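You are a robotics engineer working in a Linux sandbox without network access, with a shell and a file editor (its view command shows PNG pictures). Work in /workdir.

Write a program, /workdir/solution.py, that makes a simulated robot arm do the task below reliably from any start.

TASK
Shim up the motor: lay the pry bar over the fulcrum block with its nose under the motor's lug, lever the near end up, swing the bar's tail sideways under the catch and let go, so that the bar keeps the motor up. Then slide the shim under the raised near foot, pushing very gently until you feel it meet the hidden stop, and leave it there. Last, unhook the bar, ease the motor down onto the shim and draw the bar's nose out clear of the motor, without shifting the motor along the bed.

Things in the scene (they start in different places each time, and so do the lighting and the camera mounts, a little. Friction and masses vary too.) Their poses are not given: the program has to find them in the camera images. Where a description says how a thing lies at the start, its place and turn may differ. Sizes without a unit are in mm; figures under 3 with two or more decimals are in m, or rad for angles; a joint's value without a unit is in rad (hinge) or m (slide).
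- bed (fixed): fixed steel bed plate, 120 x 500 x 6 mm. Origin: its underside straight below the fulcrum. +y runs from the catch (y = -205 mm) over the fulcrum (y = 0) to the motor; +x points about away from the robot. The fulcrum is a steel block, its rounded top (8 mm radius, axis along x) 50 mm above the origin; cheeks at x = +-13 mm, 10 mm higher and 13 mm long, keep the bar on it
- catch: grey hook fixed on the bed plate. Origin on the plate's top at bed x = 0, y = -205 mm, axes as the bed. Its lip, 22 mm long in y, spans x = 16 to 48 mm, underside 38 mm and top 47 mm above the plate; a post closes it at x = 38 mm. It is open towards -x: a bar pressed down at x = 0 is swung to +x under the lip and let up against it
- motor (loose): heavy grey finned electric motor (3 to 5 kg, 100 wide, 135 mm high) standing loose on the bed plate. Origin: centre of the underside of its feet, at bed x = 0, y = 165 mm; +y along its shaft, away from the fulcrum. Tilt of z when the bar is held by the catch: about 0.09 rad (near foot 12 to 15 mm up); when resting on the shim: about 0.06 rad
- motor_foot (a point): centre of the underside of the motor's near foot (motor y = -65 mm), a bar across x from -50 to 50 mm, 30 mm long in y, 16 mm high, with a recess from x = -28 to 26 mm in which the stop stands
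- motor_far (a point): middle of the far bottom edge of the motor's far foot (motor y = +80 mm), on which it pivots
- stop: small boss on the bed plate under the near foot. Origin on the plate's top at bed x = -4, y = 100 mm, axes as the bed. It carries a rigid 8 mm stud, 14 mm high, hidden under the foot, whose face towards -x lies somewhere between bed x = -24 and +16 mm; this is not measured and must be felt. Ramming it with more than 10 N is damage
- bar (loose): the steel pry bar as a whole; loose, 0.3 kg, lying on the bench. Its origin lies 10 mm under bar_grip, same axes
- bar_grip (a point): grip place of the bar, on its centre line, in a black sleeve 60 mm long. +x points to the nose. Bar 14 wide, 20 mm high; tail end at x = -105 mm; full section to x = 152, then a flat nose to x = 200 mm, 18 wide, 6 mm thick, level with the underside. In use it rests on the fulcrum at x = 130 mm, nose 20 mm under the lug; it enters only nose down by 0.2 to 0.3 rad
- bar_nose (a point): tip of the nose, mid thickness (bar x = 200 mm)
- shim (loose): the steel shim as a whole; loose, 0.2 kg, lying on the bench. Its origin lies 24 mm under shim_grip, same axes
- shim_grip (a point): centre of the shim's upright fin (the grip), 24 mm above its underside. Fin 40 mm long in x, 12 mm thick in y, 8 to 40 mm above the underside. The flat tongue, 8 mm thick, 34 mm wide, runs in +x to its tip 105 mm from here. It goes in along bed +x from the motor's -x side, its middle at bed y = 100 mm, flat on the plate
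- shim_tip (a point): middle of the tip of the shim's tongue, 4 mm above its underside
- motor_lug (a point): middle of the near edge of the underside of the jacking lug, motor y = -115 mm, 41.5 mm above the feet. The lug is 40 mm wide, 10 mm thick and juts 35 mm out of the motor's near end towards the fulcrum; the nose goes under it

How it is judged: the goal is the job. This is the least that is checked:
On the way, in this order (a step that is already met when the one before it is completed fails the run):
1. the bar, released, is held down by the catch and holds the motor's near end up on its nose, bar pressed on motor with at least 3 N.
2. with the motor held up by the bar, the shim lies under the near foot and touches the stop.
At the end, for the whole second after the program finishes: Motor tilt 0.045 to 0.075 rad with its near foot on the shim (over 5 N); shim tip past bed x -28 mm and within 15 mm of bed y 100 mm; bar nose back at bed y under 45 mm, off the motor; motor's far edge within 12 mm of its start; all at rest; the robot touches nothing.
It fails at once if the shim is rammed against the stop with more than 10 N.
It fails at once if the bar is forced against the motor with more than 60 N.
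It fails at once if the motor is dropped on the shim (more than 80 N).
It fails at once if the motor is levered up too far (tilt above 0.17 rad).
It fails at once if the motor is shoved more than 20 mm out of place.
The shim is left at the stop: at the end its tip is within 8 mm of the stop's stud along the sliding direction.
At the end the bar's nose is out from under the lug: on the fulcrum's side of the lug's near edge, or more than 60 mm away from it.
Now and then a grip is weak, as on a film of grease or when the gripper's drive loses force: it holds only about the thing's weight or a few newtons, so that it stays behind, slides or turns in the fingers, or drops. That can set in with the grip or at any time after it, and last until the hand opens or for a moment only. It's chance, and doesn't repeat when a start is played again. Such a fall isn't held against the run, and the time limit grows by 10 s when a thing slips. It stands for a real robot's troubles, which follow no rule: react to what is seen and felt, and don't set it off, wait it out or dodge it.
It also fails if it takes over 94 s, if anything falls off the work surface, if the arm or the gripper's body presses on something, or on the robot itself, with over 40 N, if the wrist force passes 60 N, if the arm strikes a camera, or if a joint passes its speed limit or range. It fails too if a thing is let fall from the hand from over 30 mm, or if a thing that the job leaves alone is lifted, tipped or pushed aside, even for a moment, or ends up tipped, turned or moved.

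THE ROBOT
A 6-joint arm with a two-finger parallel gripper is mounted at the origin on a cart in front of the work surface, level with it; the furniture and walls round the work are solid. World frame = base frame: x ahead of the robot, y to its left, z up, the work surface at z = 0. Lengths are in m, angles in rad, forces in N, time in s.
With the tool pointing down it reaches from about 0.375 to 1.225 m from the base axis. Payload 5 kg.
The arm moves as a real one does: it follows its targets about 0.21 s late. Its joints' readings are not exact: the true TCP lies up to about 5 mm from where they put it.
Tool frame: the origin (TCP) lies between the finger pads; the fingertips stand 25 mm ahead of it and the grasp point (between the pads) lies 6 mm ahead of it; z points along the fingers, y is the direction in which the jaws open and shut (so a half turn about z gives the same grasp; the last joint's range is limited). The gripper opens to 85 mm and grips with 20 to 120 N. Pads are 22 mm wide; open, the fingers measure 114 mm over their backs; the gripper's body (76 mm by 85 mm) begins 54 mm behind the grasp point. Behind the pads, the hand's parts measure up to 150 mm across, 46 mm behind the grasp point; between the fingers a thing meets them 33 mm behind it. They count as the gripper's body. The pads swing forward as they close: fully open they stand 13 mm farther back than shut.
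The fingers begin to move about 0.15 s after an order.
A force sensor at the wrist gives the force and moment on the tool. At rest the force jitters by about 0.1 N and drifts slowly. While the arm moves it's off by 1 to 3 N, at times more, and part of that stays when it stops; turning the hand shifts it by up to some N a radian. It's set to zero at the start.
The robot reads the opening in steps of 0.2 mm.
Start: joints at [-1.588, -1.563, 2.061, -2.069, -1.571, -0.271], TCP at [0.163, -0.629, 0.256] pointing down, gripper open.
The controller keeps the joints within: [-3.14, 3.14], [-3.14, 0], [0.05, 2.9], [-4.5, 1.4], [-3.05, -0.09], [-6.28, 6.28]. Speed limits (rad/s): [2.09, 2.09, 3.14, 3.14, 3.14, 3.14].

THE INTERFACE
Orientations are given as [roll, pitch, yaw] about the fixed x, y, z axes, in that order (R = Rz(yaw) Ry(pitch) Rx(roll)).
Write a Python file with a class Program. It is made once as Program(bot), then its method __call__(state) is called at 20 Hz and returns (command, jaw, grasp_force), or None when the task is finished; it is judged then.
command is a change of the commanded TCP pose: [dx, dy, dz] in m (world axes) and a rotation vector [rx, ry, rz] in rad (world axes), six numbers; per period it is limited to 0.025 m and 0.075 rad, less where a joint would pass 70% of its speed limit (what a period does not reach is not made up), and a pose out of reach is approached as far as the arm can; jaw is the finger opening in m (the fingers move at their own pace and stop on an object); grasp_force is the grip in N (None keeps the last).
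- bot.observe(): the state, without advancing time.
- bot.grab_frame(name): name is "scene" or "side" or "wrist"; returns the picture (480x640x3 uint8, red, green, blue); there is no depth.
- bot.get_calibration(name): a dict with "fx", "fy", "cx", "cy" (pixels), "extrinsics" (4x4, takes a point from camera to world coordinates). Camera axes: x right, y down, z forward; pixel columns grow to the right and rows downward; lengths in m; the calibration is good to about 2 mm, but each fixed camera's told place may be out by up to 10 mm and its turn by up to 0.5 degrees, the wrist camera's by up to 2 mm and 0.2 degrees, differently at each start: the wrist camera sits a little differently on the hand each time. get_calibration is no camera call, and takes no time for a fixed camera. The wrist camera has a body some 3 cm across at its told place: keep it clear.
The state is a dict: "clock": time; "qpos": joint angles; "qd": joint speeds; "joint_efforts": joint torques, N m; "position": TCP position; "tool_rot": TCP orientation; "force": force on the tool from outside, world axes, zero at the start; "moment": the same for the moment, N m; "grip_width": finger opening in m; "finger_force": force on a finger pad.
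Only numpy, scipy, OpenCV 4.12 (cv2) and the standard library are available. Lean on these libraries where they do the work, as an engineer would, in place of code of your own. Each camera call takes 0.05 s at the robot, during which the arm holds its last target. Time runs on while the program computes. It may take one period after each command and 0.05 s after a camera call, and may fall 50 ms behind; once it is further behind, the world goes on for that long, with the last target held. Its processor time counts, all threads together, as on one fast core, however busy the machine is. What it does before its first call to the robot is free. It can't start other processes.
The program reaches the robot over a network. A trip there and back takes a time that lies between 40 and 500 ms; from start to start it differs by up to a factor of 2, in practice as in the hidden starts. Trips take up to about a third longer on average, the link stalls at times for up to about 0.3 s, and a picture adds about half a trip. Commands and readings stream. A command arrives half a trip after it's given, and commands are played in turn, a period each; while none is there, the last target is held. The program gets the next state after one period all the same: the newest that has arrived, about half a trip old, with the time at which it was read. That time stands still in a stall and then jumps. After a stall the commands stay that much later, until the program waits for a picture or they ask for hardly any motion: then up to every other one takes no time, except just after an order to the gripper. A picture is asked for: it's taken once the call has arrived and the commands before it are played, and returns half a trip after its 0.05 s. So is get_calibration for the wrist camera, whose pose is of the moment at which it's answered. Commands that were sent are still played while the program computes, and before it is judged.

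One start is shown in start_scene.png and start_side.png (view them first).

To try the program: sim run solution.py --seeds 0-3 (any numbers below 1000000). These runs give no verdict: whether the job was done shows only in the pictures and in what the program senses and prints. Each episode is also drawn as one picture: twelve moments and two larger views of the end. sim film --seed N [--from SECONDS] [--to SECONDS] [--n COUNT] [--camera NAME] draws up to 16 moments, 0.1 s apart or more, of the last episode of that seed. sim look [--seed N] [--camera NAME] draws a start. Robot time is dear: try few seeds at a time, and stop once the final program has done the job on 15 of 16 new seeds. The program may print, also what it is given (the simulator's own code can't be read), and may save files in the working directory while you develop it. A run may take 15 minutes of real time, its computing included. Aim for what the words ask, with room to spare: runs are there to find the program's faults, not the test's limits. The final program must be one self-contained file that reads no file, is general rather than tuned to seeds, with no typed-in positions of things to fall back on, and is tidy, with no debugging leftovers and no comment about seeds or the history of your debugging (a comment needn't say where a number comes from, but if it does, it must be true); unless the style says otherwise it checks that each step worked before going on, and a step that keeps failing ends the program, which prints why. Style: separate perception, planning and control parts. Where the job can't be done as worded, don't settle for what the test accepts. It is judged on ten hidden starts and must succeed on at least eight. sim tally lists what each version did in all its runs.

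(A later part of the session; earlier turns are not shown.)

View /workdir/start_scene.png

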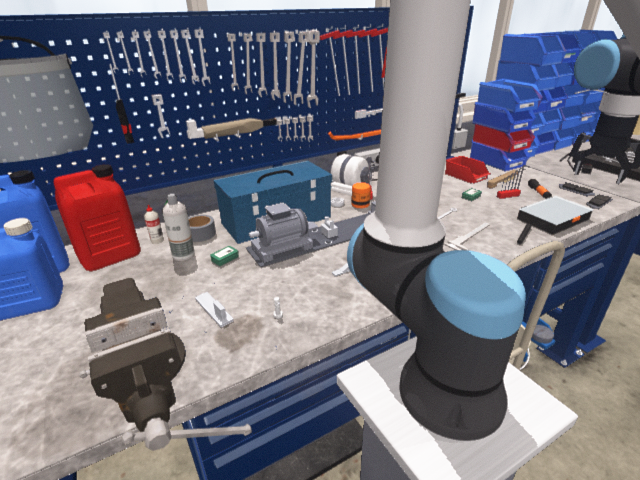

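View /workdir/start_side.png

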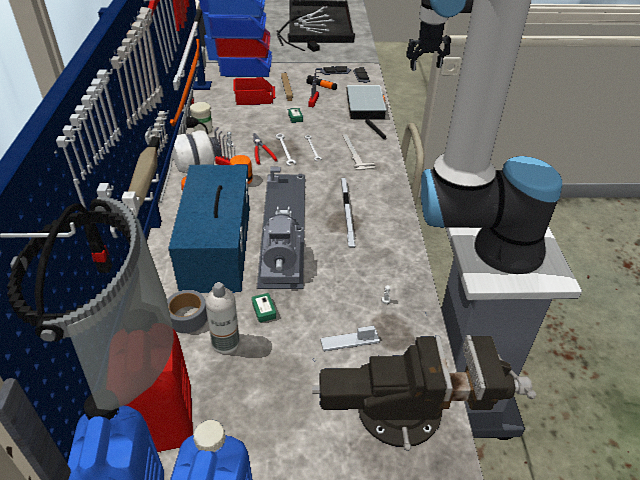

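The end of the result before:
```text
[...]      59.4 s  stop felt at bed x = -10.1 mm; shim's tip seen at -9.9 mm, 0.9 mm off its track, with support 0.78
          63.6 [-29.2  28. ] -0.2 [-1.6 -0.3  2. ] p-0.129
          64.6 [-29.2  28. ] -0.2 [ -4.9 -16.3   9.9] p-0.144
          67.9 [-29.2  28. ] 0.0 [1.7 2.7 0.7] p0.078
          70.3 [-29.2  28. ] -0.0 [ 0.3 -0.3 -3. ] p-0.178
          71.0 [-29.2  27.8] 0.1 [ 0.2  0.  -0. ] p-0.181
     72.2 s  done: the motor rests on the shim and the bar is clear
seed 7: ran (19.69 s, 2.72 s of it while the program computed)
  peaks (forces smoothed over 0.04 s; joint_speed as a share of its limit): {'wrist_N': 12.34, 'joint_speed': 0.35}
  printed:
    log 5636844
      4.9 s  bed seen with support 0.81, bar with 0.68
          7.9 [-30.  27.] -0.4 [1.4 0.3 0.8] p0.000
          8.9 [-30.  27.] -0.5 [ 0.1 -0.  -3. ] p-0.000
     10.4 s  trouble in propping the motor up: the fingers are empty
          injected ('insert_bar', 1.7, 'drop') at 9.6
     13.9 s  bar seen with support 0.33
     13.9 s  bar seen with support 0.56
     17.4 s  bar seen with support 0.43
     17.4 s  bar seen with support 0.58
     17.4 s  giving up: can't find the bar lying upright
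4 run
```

```bash
cd /workdir && bash dev/inj "{}"; wc -l solution.py; sed -n 1,480p solution.py
```

```bash
cd /workdir && sed -n 481,760p solution.py
```

```bash
cd /workdir && sed -n '761,$p' solution.py; sim tally | tail -30
```

```text
1163 solution.py
"""Shim up a motor with a pry bar.

Parts: geometry (frames and the things' shapes), perception (edge models fitted to pictures),
planning (poses and paths), control (streamed, force-guarded motion) and the job that ties them
together. Lengths are in metres unless marked as mm; poses are 4x4 matrices.
"""
from collections import deque, namedtuple

import cv2
import numpy as np
from scipy.spatial.transform import Rotation

cv2.setNumThreads(1)

MM = 1e-3
PERIOD = 0.05


# ======================================================================================
# Geometry
# ======================================================================================

def pose(xyz=(0, 0, 0), roll=0.0, pitch=0.0, yaw=0.0):
    T = np.eye(4)
    T[:3, :3] = Rotation.from_euler("xyz", [roll, pitch, yaw]).as_matrix()
    T[:3, 3] = xyz
    return T


def shift(x=0.0, y=0.0, z=0.0):
    T = np.eye(4)
    T[:3, 3] = x, y, z
    return T


inverse = np.linalg.inv


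def apply(T, points):
    return np.asarray(points) @ T[:3, :3].T + T[:3, 3]


def angles(T):
    """Roll, pitch and yaw. A positive pitch points the x axis downwards."""
    return Rotation.from_matrix(T[:3, :3]).as_euler("xyz")


def turn_between(A, B):
    """Rotation vector, in world axes, that takes A's orientation to B's."""
    return Rotation.from_matrix(B[:3, :3] @ A[:3, :3].T).as_rotvec()


def tool_pose(state):
    return pose(state["position"], *state["tool_rot"])


def hidden_by(boxes, points, eye):
    """Which points have one of the axis-aligned boxes (n, 3, 2) between them and the eye."""
    rays = eye - points
    length = np.linalg.norm(rays, axis=1, keepdims=True)
    t = (boxes[None] - points[:, None, :, None]) / (rays / length + 1e-12)[:, None, :, None]
    enter = np.minimum(t[..., 0], t[..., 1]).max(axis=2)
    leave = np.maximum(t[..., 0], t[..., 1]).min(axis=2)
    return (np.minimum(leave, length) - np.maximum(enter, 0) > 0.2 * MM).any(axis=1)


Edges = namedtuple("Edges", "points tangents outward dark")
EDGE_SPACING = 5 * MM


class Shape:
    """A thing made of boxes (x0, x1, y0, y1, z0, z1 in mm), with samples along their edges.

    `dark` boxes are darker than what lies round them, and darker than the `plain` ones by
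    `contrast` in log brightness. `masks` only hide other boxes' edges. `discs` (x, y, z, radius)
    are level and bright. `level` is the height of the outline that shows best from above.
    """

    def __init__(self, plain, dark=(), masks=(), discs=(), level=0.0, contrast=0.0):
        drawn = list(plain) + list(dark)
        self.level, self.contrast = level * MM, contrast
        self.boxes = np.array(drawn + list(masks), float).reshape(-1, 3, 2) * MM
        self.corners = np.array([box[range(3), ends] for box in self.boxes
                                 for ends in np.ndindex(2, 2, 2)])
        self.tops = MM * np.array([(x0 + (x1 - x0) * share, (y0 + y1) / 2, z1)
                                   for x0, x1, y0, y1, _, z1 in drawn
                                   for share in np.linspace(0.1, 0.9, 8)])
        self.top_is_dark = np.arange(len(self.tops)) >= 8 * len(plain)
        unit, rows = np.eye(3), []
        for index, box in enumerate(self.boxes[:len(drawn)]):
            for along, a, b in ((0, 1, 2), (1, 2, 0), (2, 0, 1)):
                length = box[along, 1] - box[along, 0]
                count = int(round(length / EDGE_SPACING))
                for i, j, k in np.ndindex(2, 2, count):
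                    point = (unit[along] * (box[along, 0] + length * (k + 0.5) / count)
                             + unit[a] * box[a, i] + unit[b] * box[b, j])
                    rows.append((point, unit[along], unit[a] * (2 * i - 1), unit[b] * (2 * j - 1),
                                 index >= len(plain)))
        for *centre, radius in discs:
            for angle in np.arange(16) * np.pi / 8:
                spoke = np.array([np.cos(angle), np.sin(angle), 0])
                rows.append(((centre + radius * spoke) * MM, np.cross(unit[2], spoke),
                             unit[2], -unit[2] - 0.1 * spoke, True))
        self.points, self.tangents, self.face_a, self.face_b, self.dark = map(np.array, zip(*rows))

    def edges_seen_from(self, eye):
        """The edge samples in sight of `eye`; everything is in the thing's own frame."""
        front_a = ((eye - self.points) * self.face_a).sum(axis=1) > 0
        front_b = ((eye - self.points) * self.face_b).sum(axis=1) > 0
        keep = np.flatnonzero(front_a | front_b)
        keep = keep[~hidden_by(self.boxes, self.points[keep], eye)]
        return Edges(self.points[keep], self.tangents[keep], (self.face_a + self.face_b)[keep],
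                     (self.dark & (front_a != front_b))[keep])


# The bed's frame is as in the task. The frames of the bar and of the shim lie on their
# undersides, straight below their grip places.
BED = Shape(plain=[(-22.5, 22.5, -17.5, 17.5, 6, 36),                           # fulcrum block
                   (13, 18, -6.5, 6.5, 36, 60), (-18, -13, -6.5, 6.5, 36, 60),  # cheeks
                   (16, 48, -216, -194, 44, 53)],                               # lip of the catch
            dark=[(-60, 60, -240, 260, 0, 6)],                                  # plate
            masks=[(-13, 13, -8, 8, 36, 50), (28, 58, -220, -190, 6, 44),       # rounded top, post
                   (-50, 50, 80, 250, 6, 120), (-25, 25, 120, 210, 6, 141)],    # motor
            discs=[(x, y, 8, 11) for x in (-45, 45) for y in (-225, 30)],       # washers
            level=6.0)
BAR = Shape(plain=[(-105, -29, -7, 7, 0, 18.5), (29, 152, -7, 7, 0, 18.5),      # rounded shank
                   (152, 200, -9, 9, 0, 6)],                                    # nose
            dark=[(-29, 29, -7, 7, 0, 20)],                                     # sleeve
            level=14.0, contrast=0.5)
SLEEVE = Shape(plain=[(-45, -29, -7, 7, 0, 18.5), (29, 45, -7, 7, 0, 18.5)],
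               dark=[(-29, 29, -7, 7, 0, 20)], level=14.0, contrast=0.7)
SHIM = Shape(plain=[(-30, 105, -17, 17, 0, 8), (-20, 20, -6, 6, 8, 40)], level=6.0)
SHIM_IN_PLACE = Shape(plain=[(-30, 40, -17, 17, 0, 8), (-20, 20, -6, 6, 8, 40)],
                      masks=[(39, 105, -17.5, 17.5, -0.5, 8.5)], level=6.0)     # tip under the motor

BAR_MIDDLE = np.array([0, 0, 10]) * MM
BAR_NOSE = np.array([200, 0, 3]) * MM
SHIM_TIP = np.array([105, 0, 0]) * MM
BAR_WIDTH, FIN_WIDTH = 14 * MM, 12 * MM
SLEEVE_LENGTH = 57.5 * MM      # as it shows in the pictures


def rolled_by(bar, angle):
    return bar @ pose(BAR_MIDDLE, roll=angle) @ shift(*-BAR_MIDDLE)


# ======================================================================================
# Perception
# ======================================================================================

Sighting = namedtuple("Sighting", "pose support")
TINT_GAIN = 3.5     # steel may be just as bright as the bench, but it differs a little in colour


class View:
    """A picture with its calibration. `hand` is (tool pose, jaw opening) for a wrist picture."""

    def __init__(self, picture, calibration, hand=None):
        self.picture = picture
        # In log brightness an edge is as strong in shadow as in the light.
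        self.log = cv2.GaussianBlur(np.log(picture.astype(np.float32) + 12), (0, 0), 0.7)
        usual = np.median(self.log[::8, ::8] - self.log[::8, ::8, 1:2], axis=(0, 1))
        self.log -= usual       # white balance
        self.focal = np.array([calibration["fx"], calibration["fy"]])
        self.centre = np.array([calibration["cx"], calibration["cy"]])
        self.camera = np.array(calibration["extrinsics"], float)
        self.eye = self.camera[:3, 3]
        self.hand = hand

    def project(self, points):
        local = (points - self.eye) @ self.camera[:3, :3]
        return local[..., :2] / np.maximum(local[..., 2:], 1e-3) * self.focal + self.centre

    def onto_level(self, points, z):
        """Where the lines of sight to `points` cross the height z."""
        rays = points - self.eye
        return (self.eye + rays * (z - self.eye[2]) / rays[:, 2:])[:, :2]

    def sample(self, pixels):
        return cv2.remap(self.log, pixels.astype(np.float32), None, cv2.INTER_LINEAR,
                         borderMode=cv2.BORDER_REPLICATE)

    def frames(self, pixels):
        return ((pixels > 4) & (pixels < np.array(self.log.shape[1::-1]) - 5)).all(axis=-1)

    def shows(self, points):
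        shown = self.frames(self.project(points))
        if self.hand is not None:
            tool, opening = self.hand
            to_tool = inverse(tool)
            shown &= ~hidden_by(hand_boxes(opening), apply(to_tool, points), apply(to_tool, self.eye))
        return shown

    def edges(self, shape, T):
        """The edge samples, in the world frame, that this picture would show of `shape` at T."""
        local = shape.edges_seen_from(apply(inverse(T), self.eye))
        points, R = apply(T, local.points), T[:3, :3]
        keep = self.shows(points)
        return Edges(points[keep], local.tangents[keep] @ R.T, local.outward[keep] @ R.T,
                     local.dark[keep])


def hand_boxes(opening):
    """Pads, finger links and palm, as boxes in the tool frame."""
    half = opening / MM / 2
    tip = 26 - 13 * (half / 42.5) ** 2
    boxes = [(-22, 22, -43, 43, -100, -58)]
    for x, y0, y1, z in ((12, half - 1, half + 15, tip), (19, half - 1, 75, tip - 54)):
        boxes += [(-x, x, y0, y1, -100, z), (-x, x, -y1, -y0, -100, z)]
    return np.array(boxes).reshape(-1, 3, 2) * MM


class EdgeMap:
    """Oriented edge strength of a picture, laid out on a level rectangle of the world.

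    `ignore` is a (shape, pose) whose part of the picture is left out.
    """

    BINS = 32

    def __init__(self, view, low, high, z, cell, ignore=None):
        self.view, self.low, self.z, self.cell = view, np.asarray(low, float), z, cell
        xs, ys = (np.arange(low[i], high[i], cell) for i in (0, 1))
        grid = np.stack(np.broadcast_arrays(xs[:, None], ys[None], z), axis=-1)
        pixels = view.project(grid)
        red, green, blue = cv2.split(view.sample(pixels))
        flat = cv2.merge([(red + green + blue) / 3, TINT_GAIN * (red - blue) / 2 ** 0.5,
                          TINT_GAIN * (red + blue - 2 * green) / 6 ** 0.5])
        tint = cv2.blur(np.abs(red - green) + np.abs(blue - green), (3, 3))
        greyish = np.clip(2 - tint / 0.3, 0, 1) * view.frames(pixels)
        if ignore is not None:
            shape, T = ignore
            corners = view.onto_level(apply(T, shape.corners), z)
            hull = cv2.convexHull(np.rint((corners - low) / cell).astype(np.int32)[:, ::-1].copy())
            cv2.fillConvexPoly(greyish, hull, 0)
            cv2.polylines(greyish, [hull], True, 0, 5)
        self.size = np.array(red.shape)
        i, j = np.mgrid[-5:6, -5:6]
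        steps = []
        for angle in np.arange(self.BINS // 2) * 2 * np.pi / self.BINS:
            across = i * np.cos(angle) + j * np.sin(angle)
            along = j * np.cos(angle) - i * np.sin(angle)
            kernel = across * np.exp(-across ** 2 / 1.3 - along ** 2 / 14)
            grey, *tints = cv2.split(cv2.filter2D(flat, -1, kernel / kernel[kernel > 0].sum()))
            steps.append(np.copysign(cv2.magnitude(grey, cv2.magnitude(*tints)), grey))
        strongest = np.max(np.abs(steps), axis=0) + 1e-6
        signed = [greyish * (s / strongest) ** 2 * s / (np.abs(s) + 0.08) for s in steps]
        self.rising = [cv2.dilate(np.maximum(sign * 64 * s, 0).astype(np.uint16), np.ones((3, 3))).ravel()
                       for sign in (1, -1) for s in signed]
        self.either = 2 * [np.maximum(a, b) for a, b in zip(self.rising, self.rising[len(steps):])]

    def match(self, shape, T, relief):
        """Score of `shape`, turned as in T, with its origin over each cell."""
        edges = self.view.edges(shape, T)
        near = np.abs(edges.points[:, 2] - self.z) < relief
        spots = self.view.onto_level(edges.points, self.z)
        normals = outward_normals(lambda p: self.view.onto_level(p, self.z), edges)
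        bins = np.rint(np.arctan2(normals[:, 1], normals[:, 0]) / (2 * np.pi) * self.BINS).astype(int)
        offsets = np.rint((spots - T[:2, 3]) / self.cell).astype(int)
        near &= (np.abs(offsets) < self.size).all(axis=1)
        cells = int(self.size.prod())
        total = np.zeros(cells, np.uint16)
        for n, k, dark in zip((offsets[near] @ [self.size[1], 1]).tolist(), bins[near], edges.dark[near]):
            source = self.rising[k] if dark else self.either[k]
            total[max(-n, 0):cells - max(n, 0)] += source[max(n, 0):cells + min(n, 0)]
        return total.reshape(self.size).astype(np.float32) / max(int(near.sum()), 20)

    def search(self, shape, trials, count, reach=np.inf, relief=np.inf):
        """The best few poses got by sliding the trial poses level, by up to `reach`."""
        found = []
        for T in trials:
            score = self.match(shape, T, relief)
            for axis in (0, 1):
                distance = self.low[axis] + np.arange(self.size[axis]) * self.cell - T[axis, 3]
                score.swapaxes(0, axis)[np.abs(distance) > reach] = 0
            for _ in range(count):
                _, best, _, (j, i) = cv2.minMaxLoc(score)
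                cv2.circle(score, (j, i), 6, 0, -1)
                found.append((best, shift(*(self.low + np.array([i, j]) * self.cell - T[:2, 3])) @ T))
        chosen, probes = [], [(0, 0, 0), (0.05, 0, 0)]
        for _, T in sorted(found, key=lambda item: -item[0]):
            if all(np.abs(apply(T, probes) - apply(C, probes)).max() > 5 * self.cell for C in chosen):
                chosen.append(T)
                if len(chosen) == count:
                    break
        return chosen


def outward_normals(project, edges):
    """Unit normals of the projected edges, pointing away from their boxes."""
    spots = project(edges.points)
    along = project(edges.points + MM * edges.tangents) - spots
    normals = along[:, ::-1] * [1, -1] / (np.linalg.norm(along, axis=1, keepdims=True) + 1e-12)
    away = project(edges.points + MM * edges.outward) - spots
    return normals * np.where((normals * away).sum(axis=1) < 0, -1, 1)[:, None]


def measure_edges(view, edges, reach):
    """For each sample: its normal, the pixels along it to the picture's edge, that edge's weight."""
    spots, normals = view.project(edges.points), outward_normals(view.project, edges)
    along = view.project(edges.points + EDGE_SPACING * edges.tangents) - spots
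    steps = np.arange(-reach - 1.5, reach + 1.6, 0.5)
    line = spots[:, None] + steps[None, :, None] * normals[:, None]
    profile = np.mean([view.sample(line + s * along[:, None]) for s in (-0.4, -0.2, 0, 0.2, 0.4)], axis=0)
    rise = profile[:, 4:] - profile[:, :-4]
    grey = rise.mean(axis=2)
    tint = TINT_GAIN * np.linalg.norm(rise - grey[..., None], axis=2)
    strength = np.where(edges.dark[:, None], np.maximum(grey, 0), np.hypot(grey, tint))
    before, here, after = strength[:, :-2], strength[:, 1:-1], strength[:, 2:]
    places = steps[3:-3] + 0.25 * (after - before) / np.maximum(2 * here - before - after, 1e-6)
    weight = np.where((here >= before) & (here > after), here ** 2 / (here ** 2 + 0.05 ** 2), 0)
    best = np.argmax(weight * np.exp(-(steps[3:-3] / reach) ** 2), axis=1)
    rows = np.arange(len(best))
    return normals, np.clip(places[rows, best], -reach - 1, reach + 1), weight[rows, best]


def fit(shape, views, start, slack, reaches=(5, 4, 3, 2, 2)):
    """Pull `shape` from `start` onto the pictures' edges.

    `slack` says how far it may be expected to move along and about its own three axes.
    The support is the share of its visible edges that are then found in the pictures.
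    """
    T, moved, support = start, np.zeros(6), 0.0
    prior = 1 / (np.asarray(slack, float) + 1e-7) ** 2
    for reach in reaches:
        matrix, vector, agreement = np.diag(prior), -prior * moved, []
        for view in views:
            edges = view.edges(shape, T)
            if len(edges.points) < 8:
                continue
            normals, errors, weight = measure_edges(view, edges, reach)
            axes, arms = T[:3, :3].T[:, None], edges.points - T[:3, 3]
            motions = np.concatenate([axes + 0 * arms, np.cross(axes, arms)])
            flow = (view.project(edges.points + 1e-5 * motions) - view.project(edges.points)) / 1e-5
            jacobian = (flow * normals).sum(axis=2)
            agreement.append(weight * np.exp(-(errors / 1.5) ** 2))
            weight = weight / (1 + (errors / (0.35 * reach)) ** 2)
            matrix = matrix + (jacobian * weight) @ jacobian.T
            vector = vector + (jacobian * weight) @ errors
        if not agreement:
            return Sighting(start, 0.0)
        change = np.linalg.solve(matrix, vector)
        T, moved = T @ pose(change[:3], *change[3:]), moved + change
        support = float(np.concatenate(agreement).mean())
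    return Sighting(T, support)


def tone_match(shape, view, T):
    """From 0 to 1: are the shape's plain boxes in view and steel grey, and its dark ones darker?"""
    points = apply(T, shape.tops)
    shown = view.shows(points)
    tones = view.sample(view.project(points)[None])[0]
    plain, dark = tones[shown & ~shape.top_is_dark], tones[shown & shape.top_is_dark]
    if len(plain) < 0.4 * np.sum(~shape.top_is_dark):
        return 0.0
    deep_shade = np.percentile(view.log[::16, ::16], 75) - (0.9 if view.hand is None else 1.4)
    match = np.mean((np.ptp(plain, axis=1) < 0.25) & (plain.mean(axis=1) > deep_shade))
    if shape.contrast and len(dark):
        match *= np.clip((np.median(plain) - np.median(dark)) / shape.contrast, 0, 1)
    return float(match)


def best_fits(shape, views, starts, slack, **options):
    """The fits from each of the starts, best first, their support weighed by their tones."""
    fits = (fit(shape, views, start, slack, **options) for start in starts)
    return sorted((Sighting(T, support * tone_match(shape, views[0], T)) for T, support in fits),
                  key=lambda sighting: -sighting.support)


BENCH_AREA = ((0.25, -0.56), (0.82, 0.52))     # the part of the bench that is searched
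LYING_FLAT = (0.02, 0.02, 0, 0, 0, 0.1)        # slacks for fit()
HEIGHT_UNKNOWN = (0.02, 0.02, 0.005, 0, 0, 0.1)
PROPPED_UP = (0.02, 0.02, 0.01, 0, 0.1, 0.1)
ROLLED_OVER = (0.02, 0.02, 0.01, 0.2, 0.1, 0.1)


def find_on_bench(shape, views, yaws, count, ignore=None):
    """Likely poses, best first, of a thing lying on the bench, from fixed cameras' pictures."""
    found = []
    for view in views:
        edge_map = EdgeMap(view, *BENCH_AREA, z=shape.level, cell=3 * MM, ignore=ignore)
        trials = [pose((*np.mean(BENCH_AREA, axis=0), 0), yaw=yaw) for yaw in yaws]
        starts = edge_map.search(shape, trials, count, relief=15 * MM)
        found += best_fits(shape, [view], starts, LYING_FLAT, reaches=(3, 2, 2))
    return sorted(found, key=lambda sighting: -sighting.support)


def find_near(shape, views, guesses, reach, turn, slack, count=3, ignore=None):
    """Best pose of `shape` within `reach` and `turn` of any of the guesses, in close pictures."""
    starts = []
    turns = 2 * int(turn * np.abs(shape.corners).max() / (5 * MM) + 1) + 1
    for guess in guesses:
        trials = [pose(guess[:3, 3], yaw=yaw) @ shift(*-guess[:3, 3]) @ guess
                  for yaw in np.linspace(-turn, turn, turns)]
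        z = guess[2, 3] + shape.level
        spots = views[0].onto_level(np.vstack([apply(T, shape.corners) for T in trials]), z)
        edge_map = EdgeMap(views[0], spots.min(axis=0) - reach, spots.max(axis=0) + reach,
                           z, cell=2 * MM, ignore=ignore)
        starts += edge_map.search(shape, trials, count, reach)
    best = best_fits(shape, views, starts, slack)[0].pose
    # Edges that lie close together can hold a fit a little off the mark: try round it.
    nudges = 2.5 * MM * np.array([(0, 0), (1, 0), (-1, 0), (0, 1), (0, -1)])
    return best_fits(shape, views, [best @ shift(*nudge) for nudge in nudges], slack)[0]


def sleeve_marks(view, bar, span=(-60, 48)):
    """Where the black sleeve is seen on a bar at the given pose: x of its two ends, y of its middle.

    The ends move if the bar slides along or up in the fingers, or turns in them.
    """
    def dark_stretch(places, lines, length, play):
        tone = view.sample(view.project(apply(bar, np.array(lines) * MM))).mean(axis=(0, 2))
        rise, places = tone[6:] - tone[:-6], places[3:-3]
        score = (rise[None] - rise[:, None]) * (np.abs(places[None] - places[:, None] - length) < play)
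        return places[list(np.unravel_index(np.argmax(score), score.shape))] * MM

    xs, ys = np.arange(*span, 0.25), np.arange(-12, 12, 0.1)
    ends = dark_stretch(xs, [[(x, y, 20) for x in xs] for y in (-2, 0, 2)], SLEEVE_LENGTH / MM, 8)
    stations = ends[0] / MM + np.array([5, 9, 13, 17, 21])
    sides = dark_stretch(ys, [[(x, y, 20) for y in ys] for x in stations], BAR_WIDTH / MM, 2)
    return ends, sides.mean()


def find_bar_near(views, guesses, reach, turn, slack):
    """As find_near, but the bar's long edges don't fix it lengthwise: its sleeve does."""
    bar = find_near(BAR, views, guesses, reach, turn, slack, count=2).pose
    for _ in range(2):
        ends, _ = sleeve_marks(views[0], bar, span=(-100, 100))
        bar, support = best_fits(BAR, views, [bar @ shift(ends.mean())], slack)[0]
    return Sighting(bar, support)


def find_fallen_bar(views, guesses, reach, turn):
    """Find the bar by its sleeve, rolled or not, at the height and pitch of a guess (lowest first)."""
    sleeve = find_near(SLEEVE, views[:1], [guesses[0], guesses[-1]], reach, turn, LYING_FLAT, 12).pose
    starts = []
    for guess in guesses:
        place = views[0].onto_level(apply(sleeve, [BAR_MIDDLE]), guess[2, 3] + BAR_MIDDLE[2])[0]
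        starts.append(pose((*place, guess[2, 3]), pitch=angles(guess)[1], yaw=angles(sleeve)[2]))
    upright = find_bar_near(views, starts, 0.012, 0.15, PROPPED_UP)
    rolls = [rolled_by(upright.pose, roll) for roll in (-1.5, -0.6, 0.6, 1.5)]
    rolled = best_fits(BAR, views, rolls, ROLLED_OVER, reaches=(7, 5, 4, 3, 2, 2))[0]
    return rolled if rolled.support > upright.support + 0.05 else upright


# ======================================================================================
# Planning
# ======================================================================================

Leg = namedtuple("Leg", "pose speed")      # a straight stretch of a path, and its speed in m/s

FAST, BRISK, CAREFUL, GENTLE, CREEP = 0.40, 0.15, 0.05, 0.02, 0.004

# Pitches of the bar on the fulcrum; positive is nose down.
PITCH_ENTER = 0.28       # the nose passes under the lug
PITCH_BITE = 0.17        # the nose meets the lug of the standing motor
PITCH_FREE = 0.08        # the nose is clear of the lug of the shimmed motor
PITCH_SHIMMED = -0.02    # the nose leaves the lug of the shimmed motor
PITCH_CAUGHT = -0.128    # the tail lies against the lip of the catch
PRESS = 0.019            # this much further down it is midway between the lip and the catch's base
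PITCH_LAID = -0.181      # the tail of the drawn bar lies on the plate
SWING = 0.118            # turn of the bar that brings its tail under the lip
SIDESTEP = 3 * MM        # play between the cheeks that is used so that the nose swings less
DRAW = 38 * MM           # how far the bar is drawn back for its nose to be clear of the lug
HOVER = 2.5 * MM         # gap kept under a thing that is moved along a surface
CARRY_HEIGHT = 78 * MM   # of a carried thing's underside: over the cheeks and small clutter
TRAVEL_HEIGHT = 0.19     # of the empty hand's TCP: over the motor

# Places of the shim's tip along bed x.
TIP_OUTSIDE = -67 * MM   # short of the plate's edge
PLATE_EDGE = -60 * MM
TIP_ENTERED = -46 * MM   # past the edges of the plate and the foot
TIP_NEAREST = -31 * MM   # short of the nearest place that the stop can have
TIP_FARTHEST = 23 * MM   # past the farthest

Seat = namedtuple("Seat", "side lift pitch swung drawn")


def hand_over(x, height, lean=0.0):
    """Tool pose in a thing's frame: jaws across the thing, camera towards its -x end."""
```

```text
    return pose((x, 0, height), roll=np.pi, pitch=lean, yaw=np.pi)


BAR_GRIP = hand_over(17 * MM, 28 * MM)            # the sleeve's end that is nearest to the balance
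SHIM_GRIP = hand_over(-6 * MM, 37 * MM, lean=0.1)  # leans the gripper's body away from the motor


def level(T, z):
    """The pose at height z that has T's place and heading, and no tilt."""
    return pose((T[0, 3], T[1, 3], z), yaw=angles(T)[2])


def raised(T, dz):
    return shift(z=dz) @ T


def bar_on_fulcrum(bed, pitch, swung=0.0, drawn=0.0, lift=0.0):
    """Pose of the bar over the fulcrum; `swung` runs from 0 (straight) to 1 (under the catch).

    As the motor tilts, its lug moves away from the fulcrum. The bar is fed after it, so that
    the nose doesn't drag the motor along the bed.
    """
    feed = np.interp(-pitch, [-PITCH_BITE, 0.0, 0.17], [-1.5 * MM, 2 * MM, 8.5 * MM])
    axis = bed @ pose((SIDESTEP * swung, 0, 42 * MM), pitch=pitch, yaw=np.pi / 2 + SWING * swung)
    return axis @ shift(-130 * MM + feed - drawn, 0, 8 * MM + lift)


def seat_of(bed, bar):
    """How the bar lies over the fulcrum: bar_on_fulcrum's terms, and its offset to the side."""
    local = inverse(bed) @ bar
    _, pitch, yaw = angles(local)
    swung = (yaw - np.pi / 2) / SWING
    offset = (inverse(bar_on_fulcrum(bed, pitch, swung)) @ bar)[:3, 3]
    return Seat(SIDESTEP * swung - offset[1], offset[2], pitch, swung, -offset[0])


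def between_cheeks(seat):
    return abs(seat.side) < 10 * MM and abs(seat.swung) < 3 and seat.drawn < 65 * MM


def on_fulcrum(seat):
    return between_cheeks(seat) and abs(seat.lift) < 8 * MM


def under_lip(seat, overlap=-2 * MM):
    """Does the bar bear the motor, with more than `overlap` of its tail's width under the lip?"""
    tail_edge = seat.side + 205 * MM * SWING * seat.swung + BAR_WIDTH / 2
    return (on_fulcrum(seat) and seat.drawn < 12 * MM and seat.pitch < PITCH_CAUGHT + 0.04
            and tail_edge - 16 * MM > overlap)


def bar_at_rest(bed, bar, caught_pitch):
    """The seen pose of the free bar, made more exact by what it must be lying on."""
    seat = seat_of(bed, bar)
    if abs(angles(bar)[0]) > 0.15:
        return bar
    if on_fulcrum(seat):
        pitches = [caught_pitch] if under_lip(seat, 0) else [PITCH_LAID, PITCH_BITE]
        pitch = next((p for p in pitches if abs(p - seat.pitch) < 0.025), seat.pitch)
        return bar_on_fulcrum(bed, pitch, seat.swung, seat.drawn) @ shift(y=SIDESTEP * seat.swung - seat.side)
    for floor in (bed[2, 3], bed[2, 3] + 6 * MM):
        if -3 * MM < bar[2, 3] - floor < 1.5 * MM and abs(seat.pitch) < 0.018:
            return level(bar, floor)
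    return bar


def plan_bar_grasp(bed, bar):
    """The bar's pose once the pads have squared it up, and a grip whose fingertips clear the plate."""
    bar = rolled_by(bar, -0.25 * angles(bar)[0])
    fingertips = np.array([(0, -24, 24), (0, -7, 25), (0, 7, 25), (0, 24, 24)]) * MM
    for rise in np.arange(9) * MM:
        grip = raised(BAR_GRIP, rise)
        x, y, z = apply(inverse(bed) @ bar @ grip, fingertips).T
        over_plate = (np.abs(x) < 63 * MM) & (y > -254 * MM)
        if (z - 6 * MM * over_plate > 2.2 * MM).all():
            return bar, grip
    return bar, None


def bar_route(bed, bar):
    """Poses that carry the bar, level, from where it hangs to over the fulcrum."""
    over = level(bar_on_fulcrum(bed, 0, drawn=DRAW), bed[2, 3] + CARRY_HEIGHT)
    if (inverse(bed) @ bar)[0, 3] > -90 * MM:
        return [level(bar, max(over[2, 3], bar[2, 3])), over]
    return [shift(*(-90 * MM * bed[:3, 0])) @ over, over]


def shim_on_plate(bed, tip_x, lift=0.0):
    """Pose of the shim on its way under the near foot, with its tip at bed x = tip_x."""
    return bed @ shift(tip_x - 105 * MM, 100 * MM, 6 * MM + lift)


def shim_let_go(bed, tip_x):
    """Pose of the released shim: it overhangs the plate, so its rear end sinks to the bench."""
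    on_plate = tip_x - PLATE_EDGE
    pitch = -np.arcsin(6 * MM / (135 * MM - on_plate))
    return bed @ pose((PLATE_EDGE, 100 * MM, 6 * MM), pitch=pitch) @ shift(on_plate - 105 * MM)


def shim_route(bed, shim):
    """Poses that carry the shim round the motor, from where it lies to before the near foot."""
    before = shim_on_plate(bed, TIP_OUTSIDE - 12 * MM, CARRY_HEIGHT - 6 * MM)
    x, y, _ = (inverse(before) @ shim)[:3, 3]
    if np.hypot(x, y) < 15 * MM:
        return []
    return [level(shim, before[2, 3]), before @ shift(min(x, 0), y), before]


def trajectory(start, legs, blend):
    """Tool poses, one for each period, along the legs; starts, ends and corners take `blend` s."""
    origin = Rotation.from_matrix(start[:3, :3])
    knots, times = [np.r_[start[:3, 3], 0, 0, 0]], [0.0]
    for leg in legs:
        knots.append(np.r_[leg.pose[:3, 3], turn_between(start, leg.pose)])
        change = knots[-1] - knots[-2]
        turn_rate = min(1.1, leg.speed / 0.12)
        times.append(times[-1] + max(np.linalg.norm(change[:3]) / leg.speed,
                                     np.linalg.norm(change[3:]) / turn_rate, 1e-4))
    window = max(1, round(blend / PERIOD))
    ticks = np.arange(2 - window, np.ceil(times[-1] / PERIOD) + window) * PERIOD
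    path = np.transpose([np.convolve(np.interp(ticks, times, column), np.ones(window) / window, "valid")
                         for column in np.transpose(knots)])
    poses = np.tile(np.eye(4), (len(path), 1, 1))
    poses[:, :3, :3] = (Rotation.from_rotvec(path[:, 3:]) * origin).as_matrix()
    poses[:, :3, 3] = path[:, :3]
    return poses


# ======================================================================================
# Control
# ======================================================================================

WIDE, AJAR = 85 * MM, 32 * MM       # jaw openings
LIGHT, FIRM = 20.0, 100.0           # grips, in N
LAG = 7                             # periods from a command until its effect is read back


class Trouble(Exception):
    """A step didn't go as planned, and may be tried again."""


class Failure(Exception):
    """The job can't go on."""


class Arm:
    """The robot. Its actions are generators that yield one command for each period."""

    def __init__(self, bot):
        self.bot = bot
        self.lens = bot.get_calibration("wrist")
        self.state = bot.observe()
        self.target = self.tool
        self.mount = inverse(self.tool) @ np.array(self.lens["extrinsics"])
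        self.jaw, self.squeeze = WIDE, LIGHT
        self.held_width = None      # while this is set, every move watches the grip
        self.fresh = True           # the state is newer than the one before it
        self.backlog = 0            # periods for which the link has stalled and not yet caught up

    @property
    def tool(self):
        return tool_pose(self.state)

    @property
    def force(self):
        return np.asarray(self.state["force"], float)

    @property
    def opening(self):
        return self.state["grip_width"]

    def update(self, state):
        self.fresh = state["clock"] > self.state["clock"]
        self.backlog = max(self.backlog - 1, 0) if self.fresh else self.backlog + 1
        self.state = state

    def look(self, camera="wrist"):
        picture = self.bot.grab_frame(camera)
        if camera != "wrist":
            return View(picture, self.bot.get_calibration(camera))
        state = self.bot.observe()
        tool = tool_pose(state)
        return View(picture, {**self.lens, "extrinsics": tool @ self.mount}, (tool, state["grip_width"]))

    def step(self, target=None):
        target = self.target if target is None else target
        change = np.r_[target[:3, 3] - self.target[:3, 3], turn_between(self.target, target)]
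        self.target = target
        yield change, self.jaw, self.squeeze

    def wait(self, seconds):
        """Hold still; returns the mean force."""
        forces = []
        while len(forces) < round(seconds / PERIOD):
            yield from self.step()
            if self.fresh:
                forces.append(self.force)
        return np.mean(forces, axis=0)

    def move(self, *legs, until=None, limit=15.0, blend=0.3, rewind=LAG):
        """Follow the legs, pausing whenever the link stalls.

        As soon as `until()` holds, the last `rewind` periods of the path are taken back and True
        is returned. A force over `limit`, or a failing grip, raises Trouble.
        """
        path = deque(trajectory(self.target, legs, blend))
        path.extend([path[-1]] * LAG)
        trail = deque([self.target], maxlen=rewind + 1)
        while path:
            if self.backlog:
                yield from self.step()
            else:
                trail.append(path.popleft())
                yield from self.step(trail[-1])
            if not self.fresh:
                continue
            self.check_grip()
            force = self.force
            blocked = np.linalg.norm(force) > limit
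            if blocked or (until is not None and until()):
                for T in trajectory(self.target, [Leg(trail[0], FAST)], blend=0):
                    yield from self.step(T)
                yield from self.wait(LAG * PERIOD)
                if blocked:
                    raise Trouble(f"the hand met an unexpected force of {force.round(1)} N")
                return True
        return False

    def settle(self):
        """Wait for the arm to come to rest."""
        for _ in range(12):
            if np.abs(self.state["qd"]).max() < 0.012:
                break
            yield from self.wait(PERIOD)

    def check_grip(self):
        if self.held_width is None:
            return
        if self.opening < self.held_width / 2:
            raise Trouble("the fingers are empty")
        if self.opening > self.held_width + 2.5 * MM:
            raise Trouble("the thing lies askew in the fingers")
        if self.state["finger_force"] < 0.8 * self.squeeze:
            raise Trouble("the grip has lost its force")

    def grasp(self, width, squeeze):
        """Close softly on a thing of this width, then tighten; open and close anew if the grip is poor."""
        for tries_left in (2, 1, 0):
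            self.jaw, self.squeeze = width + 5 * MM, LIGHT
            yield from self.wait(0.15)
            orders = [(width + gap * MM, LIGHT) for gap in range(4, -3, -1)]
            orders += [(0.0, force) for force in np.arange(LIGHT, squeeze + 1, 20)]
            for self.jaw, self.squeeze in orders:
                # The pads swing forward as they tighten: the hand rises to match.
                yield from self.step(raised(self.target, 0.04 * MM * (self.jaw <= width)))
            yield from self.wait(0.35)
            self.held_width = width
            try:
                return self.check_grip()
            except Trouble:
                yield from self.release()
                if not tries_left:
                    raise

    def loosen(self, width):
        """Ease a firm grip to a light one. The drive locks itself, so the fingers must open a hair."""
        if self.state["finger_force"] > 0.8 * FIRM:
            self.jaw, self.squeeze = width - 0.6 * MM, LIGHT

    def release(self):
        self.held_width, self.jaw = None, AJAR
        for _ in range(30):
            yield from self.wait(PERIOD)
            if self.opening > AJAR - 2 * MM:
                break


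# ======================================================================================
# The job
# ======================================================================================
```

```text

TRIES = 5
SEEN = 0.4              # least support at which a thing counts as seen where it is expected
RECOGNISED = 0.52       # and in a wide search
LOADED = 3.0            # least upward force on the hand, in N, while the bar bears the motor


class Job:
    def __init__(self, arm):
        self.arm = arm
        self.bed = self.bar = self.shim = None      # where the things were last seen or left
        self.planned_grip = self.grip = BAR_GRIP    # the tool's pose in the bar's frame: planned, seen
        self.sideways_error = 0.0                   # how far the wrist camera sees things off to the side
        self.pressed = PITCH_CAUGHT - PRESS         # the pitch at which the tail is swung
        self.marks = None                           # where the held bar's sleeve was first seen

    def run(self):
        try:
            yield from self.survey()
            yield from self.persist("propping the motor up", self.prop_motor,
                                    lambda: self.recover_bar(PITCH_BITE))
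            yield from self.locate_shim()
            yield from self.persist("placing the shim", self.place_shim, self.recover_shim)
            yield from self.persist("lowering the motor", self.lower_motor,
                                    lambda: self.recover_bar(PITCH_SHIMMED))
            self.say("done: the motor rests on the shim and the bar is clear")
        except (Trouble, Failure) as reason:
            self.say(f"giving up: {reason}")

    def say(self, text):
        print(f"{self.arm.state['clock']:5.1f} s  {text}")

    def persist(self, name, attempt, recover):
        for _ in range(TRIES):
            try:
                return (yield from attempt())
            except Trouble as trouble:
                reason = str(trouble)
            self.say(f"trouble in {name}: {reason}")
            yield from recover()
        raise Failure(f"{name} failed {TRIES} times, at last because {reason}")

    # ---- Looking --------------------------------------------------------------------

    def travel(self, goal, *onward):
        """Take the empty hand to `goal` over the top of the motor and of the things round it."""
        here = self.arm.target
        over = [Leg(raised(T, max(TRAVEL_HEIGHT - T[2, 3], 0)), FAST) for T in (here, goal)]
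        yield from self.arm.move(*over, Leg(goal, FAST), *onward)

    def view_from(self, tool):
        arm = self.arm
        for command in self.travel(tool):
            yield command
            if arm.tool[2, 3] > 0.11:       # clear of things, the fingers open out of the picture
                arm.jaw = WIDE
        yield from arm.settle()
        return arm.look()

    def survey(self):
        """Find the things roughly with the fixed cameras, then the bed and the bar closely."""
        side, scene = self.arm.look("side"), self.arm.look("scene")
        bed = find_on_bench(BED, [side], np.arange(-0.5, 0.51, 0.025), 3)[0].pose
        bar = find_on_bench(BAR, [side], np.pi / 2 + np.arange(-0.8, 0.81, 0.04), 8, (BED, bed))[0].pose
        shims = find_on_bench(SHIM, [side, scene], np.arange(-1, 1.01, 0.07), 8, (BED, bed))
        self.shim = shims[0].pose
        for reach in (0.04, 0.12):
            along_bed = level(bed, 0) @ pose(yaw=np.pi / 2)
            over_bed = yield from self.view_from(along_bed @ hand_over(-0.11, 0.17 + reach))
            over_bar = yield from self.view_from(level(bar, 0) @ hand_over(0.01, 0.15 + reach))
            bed, bed_support = find_near(BED, [over_bed, over_bar], [level(bed, 0)], reach, 0.05,
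                                         HEIGHT_UNKNOWN)
            bar, bar_support = find_bar_near([over_bar, over_bed], [level(bar, bed[2, 3])],
                                             reach + 0.02, 0.15, LYING_FLAT)
            self.say(f"bed seen with support {bed_support:.2f}, bar with {bar_support:.2f}")
            if min(bed_support, bar_support) > SEEN:
                self.bed, self.bar = bed, bar
                return
        raise Failure("can't make out the bed and the bar")

    def locate_shim(self):
        """Look for the shim where it seems to be, then along the bench."""
        (near, right), (far, left) = BENCH_AREA
        sweep = [shift(0.65 * near + 0.35 * far, y) for y in np.arange(left - 0.2, right + 0.3, -0.25)]
        # The hand's shadow may hide it: the likeliest place is also looked at from the side.
        for hint, side in [(self.shim, 0), (self.shim, -0.12)] + [(spot, 0) for spot in sweep]:
            guess = level(hint, self.bed[2, 3])
            heading = pose(guess[:3, 3], yaw=np.clip(angles(guess)[2], -0.7, 0.7))
            view = yield from self.view_from(heading @ shift(y=side) @ hand_over(0.04, 0.25))
            found = find_near(SHIM, [view], [guess], 0.04, 0.2, LYING_FLAT)
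            if found.support < RECOGNISED + 0.1:
                wide = find_near(SHIM, [view], [guess], 0.15, 1.5, LYING_FLAT, 8, (BED, self.bed))
                found = max(found, wide, key=lambda sighting: sighting.support)
            self.say(f"shim seen with support {found.support:.2f}")
            if found.support > RECOGNISED:
                self.shim = found.pose
                return
        raise Failure("can't find the shim standing on the bench")

    def stereo_views(self, thing):
        """Two pictures from above a thing, which show its height as well as its place."""
        views = []
        for side in (0.035, -0.035):
            spot = level(thing, self.bed[2, 3]) @ shift(y=side)
            views.append((yield from self.view_from(spot @ hand_over(0.02, 0.22))))
        return views

    # ---- The bar --------------------------------------------------------------------

    def lever(self, speed, *seat, **seat_terms):
        """The leg that takes the held bar to bar_on_fulcrum(...)."""
        return Leg(bar_on_fulcrum(self.bed, *seat, **seat_terms) @ self.grip, speed)

    def held_bar(self):
        return self.arm.tool @ inverse(self.grip)

    def reach_for(self, tool):
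        self.arm.jaw = AJAR
        yield from self.travel(raised(tool, 0.04), Leg(tool, 0.1))

    def grasp_bar(self):
        arm = self.arm
        self.bar, self.planned_grip = plan_bar_grasp(self.bed, self.bar)
        if self.planned_grip is None:
            raise Failure("the fingers can't get round the bar where it lies")
        yield from self.reach_for(self.bar @ shift(y=-self.sideways_error) @ self.planned_grip)
        yield from arm.grasp(BAR_WIDTH, FIRM)
        self.grip, self.marks = self.planned_grip, self.see_sleeve()
        (rear, front), middle = self.marks
        if abs(front - rear - SLEEVE_LENGTH) > 4 * MM or abs(front + rear) > 16 * MM or abs(middle) > 4 * MM:
            raise Trouble("the sleeve isn't in the fingers as planned")
        # The bed was measured with the same camera, so an error in its mount drops out here.
        self.grip = shift(-(rear + front) / 2, -middle) @ self.planned_grip
        self.sideways_error = middle

    def see_sleeve(self):
        view = self.arm.look()
        return sleeve_marks(view, view.hand[0] @ inverse(self.planned_grip))

    def check_bar(self, tolerance=1.5 * MM, complaint="the bar has slipped in the fingers"):
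        if np.abs(self.see_sleeve()[0] - self.marks[0]).max() > tolerance:
            raise Trouble(complaint)

    def check_load(self):
        self.check_bar()
        if self.arm.force[2] < LOADED:
            raise Trouble("the motor's weight isn't felt on the bar")

    def leave_bar(self, complaint):
        """Let go of the bar, and see that it stays where it is."""
        self.bar = self.held_bar()
        yield from self.arm.release()
        self.check_bar(3.5 * MM, complaint)

    def prop_motor(self):
        arm, seat = self.arm, seat_of(self.bed, self.bar)
        if under_lip(seat, 10 * MM):
            return
        yield from self.grasp_bar()
        pitches = [self.pressed]
        if not under_lip(seat):
            yield from self.insert_bar(seat)
            pitches = np.linspace(PITCH_BITE, self.pressed, 8)
        yield from arm.move(*[self.lever(0.04, pitch) for pitch in pitches], limit=45)
        self.check_load()
        yield from self.swing_in()
        self.check_load()
        caught = yield from arm.move(self.lever(CREEP, self.pressed + 3 * PRESS, swung=1),
                                     until=lambda: arm.force[2] < 1, limit=45)
        if not caught:
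            raise Trouble("the catch didn't take the bar's load")
        yield from self.leave_bar("the bar didn't stay under the catch")
        self.pressed = seat_of(self.bed, self.bar).pitch - PRESS
        self.say("the catch holds the bar, and the bar holds the motor up")

    def swing_in(self):
        """Swing the tail under the lip. Blocked early, it has met the lip; blocked late, the base."""
        arm = self.arm
        friction = 8 + 0.9 * arm.force[2]
        for _ in range(3):
            blocked = yield from arm.move(self.lever(0.01, self.pressed, swung=1), limit=50, blend=0.15,
                                          until=lambda: self.resistance(arm.force) > friction)
            swung = seat_of(self.bed, self.held_bar()).swung
            if not blocked or swung > 0.88:
                return
            back = self.lever(GENTLE, self.pressed, max(swung - 0.3, 0))
            self.pressed += 0.015 if swung > 0.55 else -0.015
            yield from arm.move(back, self.lever(GENTLE, self.pressed, max(swung - 0.3, 0)), limit=55)
            self.check_load()
        raise Trouble("the tail won't go under the catch")

    def insert_bar(self, seat):
        """Bring the held bar over the fulcrum, unless it lies there, and its nose under the lug."""
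        arm, drawn = self.arm, seat.drawn
        if not on_fulcrum(seat):
            drawn = DRAW - 5 * MM
            yield from arm.move(Leg(raised(arm.target, 0.02), BRISK), limit=35)
            self.check_bar()
            yield from arm.move(*[Leg(T @ self.grip, 0.2) for T in bar_route(self.bed, self.held_bar())])
            self.check_bar()
        yield from arm.move(self.lever(CAREFUL, PITCH_ENTER, drawn=drawn, lift=HOVER),
                            self.lever(CAREFUL, PITCH_ENTER, lift=HOVER))
        self.check_bar()

    def lower_motor(self):
        arm, seat = self.arm, seat_of(self.bed, self.bar)
        if apply(inverse(self.bed) @ self.bar, BAR_NOSE)[1] < 40 * MM:
            return
        if not on_fulcrum(seat):
            raise Failure("the bar has come off the fulcrum with its nose at the motor")
        yield from self.grasp_bar()
        pitch = seat.pitch
        if under_lip(seat):
            pitch = self.pressed
            yield from arm.move(self.lever(GENTLE, pitch, min(seat.swung, 0.98)), limit=45)
            self.check_load()
            yield from arm.move(self.lever(0.025, pitch), limit=45)
        yield from arm.move(*[self.lever(GENTLE, p, drawn=max(seat.drawn - 4 * MM, 0))
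                              for p in np.linspace(pitch, PITCH_FREE, 8)], limit=45)
        self.check_bar(2.5 * MM)
        if arm.force[2] > LOADED + 1.5:
            raise Trouble("the bar is still loaded where the shim should bear the motor")
        yield from arm.move(self.lever(CAREFUL, PITCH_FREE, drawn=seat.drawn, lift=HOVER),
                            self.lever(CAREFUL, PITCH_FREE, drawn=DRAW, lift=HOVER),
                            self.lever(CAREFUL, PITCH_LAID, drawn=DRAW + 5 * MM, lift=1.5 * MM), limit=20)
        self.check_bar(2.5 * MM)
        yield from self.leave_bar("the bar didn't stay where it was laid")
        yield from arm.move(Leg(raised(arm.target, 0.06), 0.2))

    def recover_bar(self, resting_pitch):
        """Set the bar down, if it is still in the hand, and see where it lies."""
        arm = self.arm
        holding, arm.held_width = arm.held_width is not None, None
        yield from arm.wait(LAG * PERIOD)
        seat = seat_of(self.bed, self.held_bar())
        if holding and arm.opening > BAR_WIDTH / 2:
            if seat.drawn > 22 * MM or seat.pitch > resting_pitch or not on_fulcrum(seat):
                arm.loosen(BAR_WIDTH)
            if not between_cheeks(seat) or seat.lift < -8 * MM:
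                yield from self.set_down(self.bar @ self.planned_grip)
            elif seat.drawn > 22 * MM:
                yield from self.set_down(self.lever(0, PITCH_LAID, drawn=DRAW + 5 * MM).pose)
            elif seat.pitch > resting_pitch:
                yield from arm.move(self.lever(GENTLE, resting_pitch, drawn=seat.drawn, lift=HOVER),
                                    until=lambda: arm.force[2] > 6, limit=55)
            elif arm.force[2] > 1:
                speed = CREEP if under_lip(seat) else GENTLE
                yield from arm.move(self.lever(speed, resting_pitch, seat.swung),
                                    until=lambda: arm.force[2] < 1, limit=55)
        last = self.held_bar() if holding else self.bar
        yield from arm.release()
        yield from self.locate_bar([last, self.bar])

    def locate_bar(self, places):
        """Look for the bar round each of the places in turn, lying flat or across the fulcrum."""
        for place in places:
            flat, seat = level(place, self.bed[2, 3] + 3 * MM), seat_of(self.bed, place)
            guesses = [flat, raised(flat, 13 * MM) @ pose(pitch=-0.11)]
            if abs(seat.side) < 60 * MM:
                guesses += [bar_on_fulcrum(self.bed, pitch, drawn=seat.drawn)
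                            for pitch in ((PITCH_CAUGHT + PITCH_LAID) / 2, PITCH_SHIMMED, PITCH_BITE)]
            views = yield from self.stereo_views(place)
            for pair in (views, views[::-1]):
                bar, support = find_fallen_bar(pair, guesses, 0.14, 0.6)
                self.say(f"bar seen with support {support:.2f}")
                lowest = apply(bar, BAR.corners)[:, 2].min() - self.bed[2, 3]
                if support > RECOGNISED and (on_fulcrum(seat_of(self.bed, bar)) or -6 * MM < lowest < 12 * MM):
                    if abs(angles(bar)[0]) > 0.9:
                        raise Failure("the bar has fallen on its side")
                    self.bar = bar_at_rest(self.bed, bar, self.pressed + PRESS)
                    return
        raise Failure("can't find the bar lying upright")

    def set_down(self, tool):
        """Lower a thing that may hang askew; if it is held lightly, it rights itself on landing."""
        arm = self.arm
        gap = 6 * MM        # in case it has sunk in the fingers
        height = max(arm.target[2, 3] - tool[2, 3], gap)
        yield from arm.move(Leg(raised(tool, height), BRISK),
                            Leg(raised(tool, min(height, 0.018)), 0.1), Leg(raised(tool, gap), GENTLE),
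                            until=lambda: arm.force[2] > 8 or arm.opening < 5 * MM, limit=55)

    # ---- The shim -------------------------------------------------------------------

    def slide(self, speed, tip_x, lift):
        """The leg that takes the held shim to shim_on_plate(...)."""
        return Leg(shim_on_plate(self.bed, tip_x, lift) @ SHIM_GRIP, speed)

    def tip_of(self, shim):
        """The shim's tip: its bed x, and its offsets from the track and from the plate's top."""
        return apply(inverse(self.bed) @ shim, SHIM_TIP) - (0, 100 * MM, 6 * MM)

    def ordered_tip(self):
        return self.tip_of(self.arm.target @ inverse(SHIM_GRIP))

    def under_foot(self, tip):
        return PLATE_EDGE < tip[0] < TIP_FARTHEST + 5 * MM and abs(tip[1]) < 25 * MM

    def resistance(self, force):
        return -force @ self.bed[:3, 0]

    def place_shim(self):
        arm, tip = self.arm, self.tip_of(self.shim)
        yield from self.reach_for(self.shim @ SHIM_GRIP)
        empty = yield from arm.wait(0.15)
        yield from arm.grasp(FIN_WIDTH, LIGHT)
        if self.under_foot(tip):
            tip_x = tip[0] - 4 * MM
            yield from arm.move(self.slide(GENTLE, tip_x, HOVER))
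        else:
            tip_x = TIP_OUTSIDE
            route = [Leg(T @ SHIM_GRIP, 0.3) for T in shim_route(self.bed, self.shim)]
            yield from arm.move(Leg(raised(arm.target, 0.02), 0.1), *route,
                                self.slide(BRISK, tip_x, 0.012), self.slide(CAREFUL, tip_x, HOVER))
            if (yield from arm.wait(0.15))[2] > empty[2]:
                raise Trouble("the shim doesn't hang free: it has turned or sunk in the fingers")
        if tip_x < TIP_NEAREST:
            idle = yield from arm.wait(0.1)
            if (yield from arm.move(self.slide(0.012, max(tip_x, TIP_ENTERED), HOVER),
                                    self.slide(GENTLE, TIP_NEAREST, HOVER), rewind=2 * LAG,
                                    until=lambda: self.resistance(arm.force - idle) > 2.5)):
                raise Trouble("the shim caught on its way under the foot")
        yield from self.touch_plate()
        tip_x = yield from self.feel_for_stop()
        yield from arm.release()
        yield from arm.move(Leg(shift(*(-0.015 * self.bed[:3, 0])) @ raised(arm.target, 0.07), BRISK))
        yield from arm.settle()
        seen = find_near(SHIM_IN_PLACE, [arm.look()], [shim_let_go(self.bed, tip_x)], 0.015, 0.03, LYING_FLAT)
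        tip = self.tip_of(seen.pose)
        self.say(f"stop felt at bed x = {tip_x / MM:.1f} mm; shim's tip seen at {tip[0] / MM:.1f} mm, "
                 f"{tip[1] / MM:.1f} mm off its track, with support {seen.support:.2f}")
        if abs(tip[0] - tip_x) > 6 * MM or abs(tip[1]) > 8 * MM:
            raise Trouble("the shim isn't seen where the stop was felt")

    def touch_plate(self):
        """Lower the shim until it lies on the plate, without pressing on it."""
        arm = self.arm
        idle = yield from arm.wait(0.2)
        touched = yield from arm.move(self.slide(CREEP, self.ordered_tip()[0], -3 * MM), blend=0.1,
                                      until=lambda: arm.force[2] - idle[2] > 0.9, rewind=LAG + 1, limit=25)
        if not touched:
            raise Trouble("the plate isn't felt under the shim")

    def feel_for_stop(self):
        """Creep on until the shim meets something, and make sure that it is firm. Returns the tip's x."""
        arm, lift = self.arm, self.ordered_tip()[2]
        free = self.resistance((yield from arm.wait(0.2)))
        recent = deque([free] * 10, maxlen=50)

        def touching():
            recent.append(self.resistance(arm.force))
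            return recent[-1] > min(np.median(recent) + 0.9, free + 2)

        for _ in range(5):
            if not (yield from arm.move(self.slide(2.2 * MM, TIP_FARTHEST, lift), blend=0.1,
                                        until=touching, rewind=2 * LAG)):
                raise Trouble("the stop isn't felt anywhere along the shim's way")
            idle = np.median(recent)
            firm = yield from arm.move(self.slide(0.8 * MM, self.ordered_tip()[0] + 2 * MM, lift), blend=0,
                                       until=lambda: self.resistance(arm.force) - idle > 2.8)
            pressed = self.resistance((yield from arm.wait(0.3))) - idle
            if firm and pressed > 1.5:
                return self.tip_of(arm.tool @ inverse(SHIM_GRIP))[0]
            if idle + pressed > free + 1.2:
                break
            recent.extend([idle + pressed] * recent.maxlen)
        raise Trouble("the shim rubs, or gives way in the fingers")

    def recover_shim(self):
        """Set the shim down, if it is still in the hand, and see where it lies."""
        arm = self.arm
        holding, arm.held_width = arm.held_width is not None, None
        last = arm.tool @ inverse(SHIM_GRIP) if holding else self.shim
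        yield from arm.wait(LAG * PERIOD)
        if holding and arm.opening > FIN_WIDTH / 2 and not self.under_foot(self.ordered_tip() - (12 * MM, 0, 0)):
            clear_places = self.shim, shim_on_plate(self.bed, TIP_OUTSIDE - 12 * MM, -6 * MM)
            place = min(clear_places, key=lambda T: np.linalg.norm((T - last)[:2, 3]))
            yield from self.set_down(place @ SHIM_GRIP)
            last = arm.tool @ inverse(SHIM_GRIP)
        yield from arm.release()
        tip = self.tip_of(last)
        if self.under_foot(tip):
            guess = shim_let_go(self.bed, min(tip[0], 0))
            view = yield from self.view_from(level(guess, self.bed[2, 3]) @ hand_over(0, TRAVEL_HEIGHT))
            for reach in (0.05, 0.03):      # its slope follows from how far in it lies
                seen = find_near(SHIM_IN_PLACE, [view], [guess], reach, 0.15, LYING_FLAT)
                guess = shim_let_go(self.bed, min(self.tip_of(seen.pose)[0], TIP_FARTHEST))
            self.say(f"shim seen at the foot with support {seen.support:.2f}")
            if seen.support > SEEN and self.under_foot(self.tip_of(seen.pose)):
                self.shim = seen.pose
                return
        self.shim = last
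        yield from self.locate_shim()


class Program:
    def __init__(self, bot):
        self.arm = Arm(bot)
        self.commands = Job(self.arm).run()

    def __call__(self, state):
        self.arm.update(state)
        return next(self.commands, None)
versions 1-7: 74 runs
version 8, dev/exp.py: 1 runs, on seeds 0; peak wrist force 24 N, highest fall 0 mm, largest shift of a thing to be left alone 0 mm
version 9, dev/exp.py: 1 runs, on seeds 0; peak wrist force 48 N, highest fall 0 mm, largest shift of a thing to be left alone 0 mm
version 10, dev/exp.py: 1 runs, on seeds 0; peak wrist force 24 N, highest fall 2 mm, largest shift of a thing to be left alone 10 mm
version 11, dev/logged.py: 4 runs, on seeds 1-4; peak wrist force 61 N, highest fall 1 mm, largest shift of a thing to be left alone 24 mm
version 12, dev/logged.py: 4 runs, on seeds 1,3,5-6; peak wrist force 35 N, highest fall 0 mm, largest shift of a thing to be left alone 10 mm
version 13, dev/logged.py: 2 runs, on seeds 3,7; peak wrist force 27 N, highest fall 0 mm, largest shift of a thing to be left alone 10 mm
version 14, dev/logged.py: 1 runs, on seeds 0; peak wrist force 25 N, highest fall 0 mm, largest shift of a thing to be left alone 10 mm
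version 15, dev/logged.py: 4 runs, on seeds 0-1,4,7; peak wrist force 42 N, highest fall 46 mm, largest shift of a thing to be left alone 10 mm
version 16, dev/logged.py: 4 runs, on seeds 0-1,4,7; peak wrist force 62 N, highest fall 38 mm, largest shift of a thing to be left alone 21 mm
version 17, dev/logged.py: 8 runs, on seeds 8-15; peak wrist force 33 N, highest fall 2 mm, largest shift of a thing to be left alone 22 mm
version 18, dev/logged.py: 4 runs, on seeds 0-1,4,7; peak wrist force 60 N, highest fall 36 mm, largest shift of a thing to be left alone 10 mm
version 19, dev/logged.py: 4 runs, on seeds 0,2,4,7; peak wrist force 29 N, highest fall 46 mm, largest shift of a thing to be left alone 10 mm
The program as it stands hasn't run.
```

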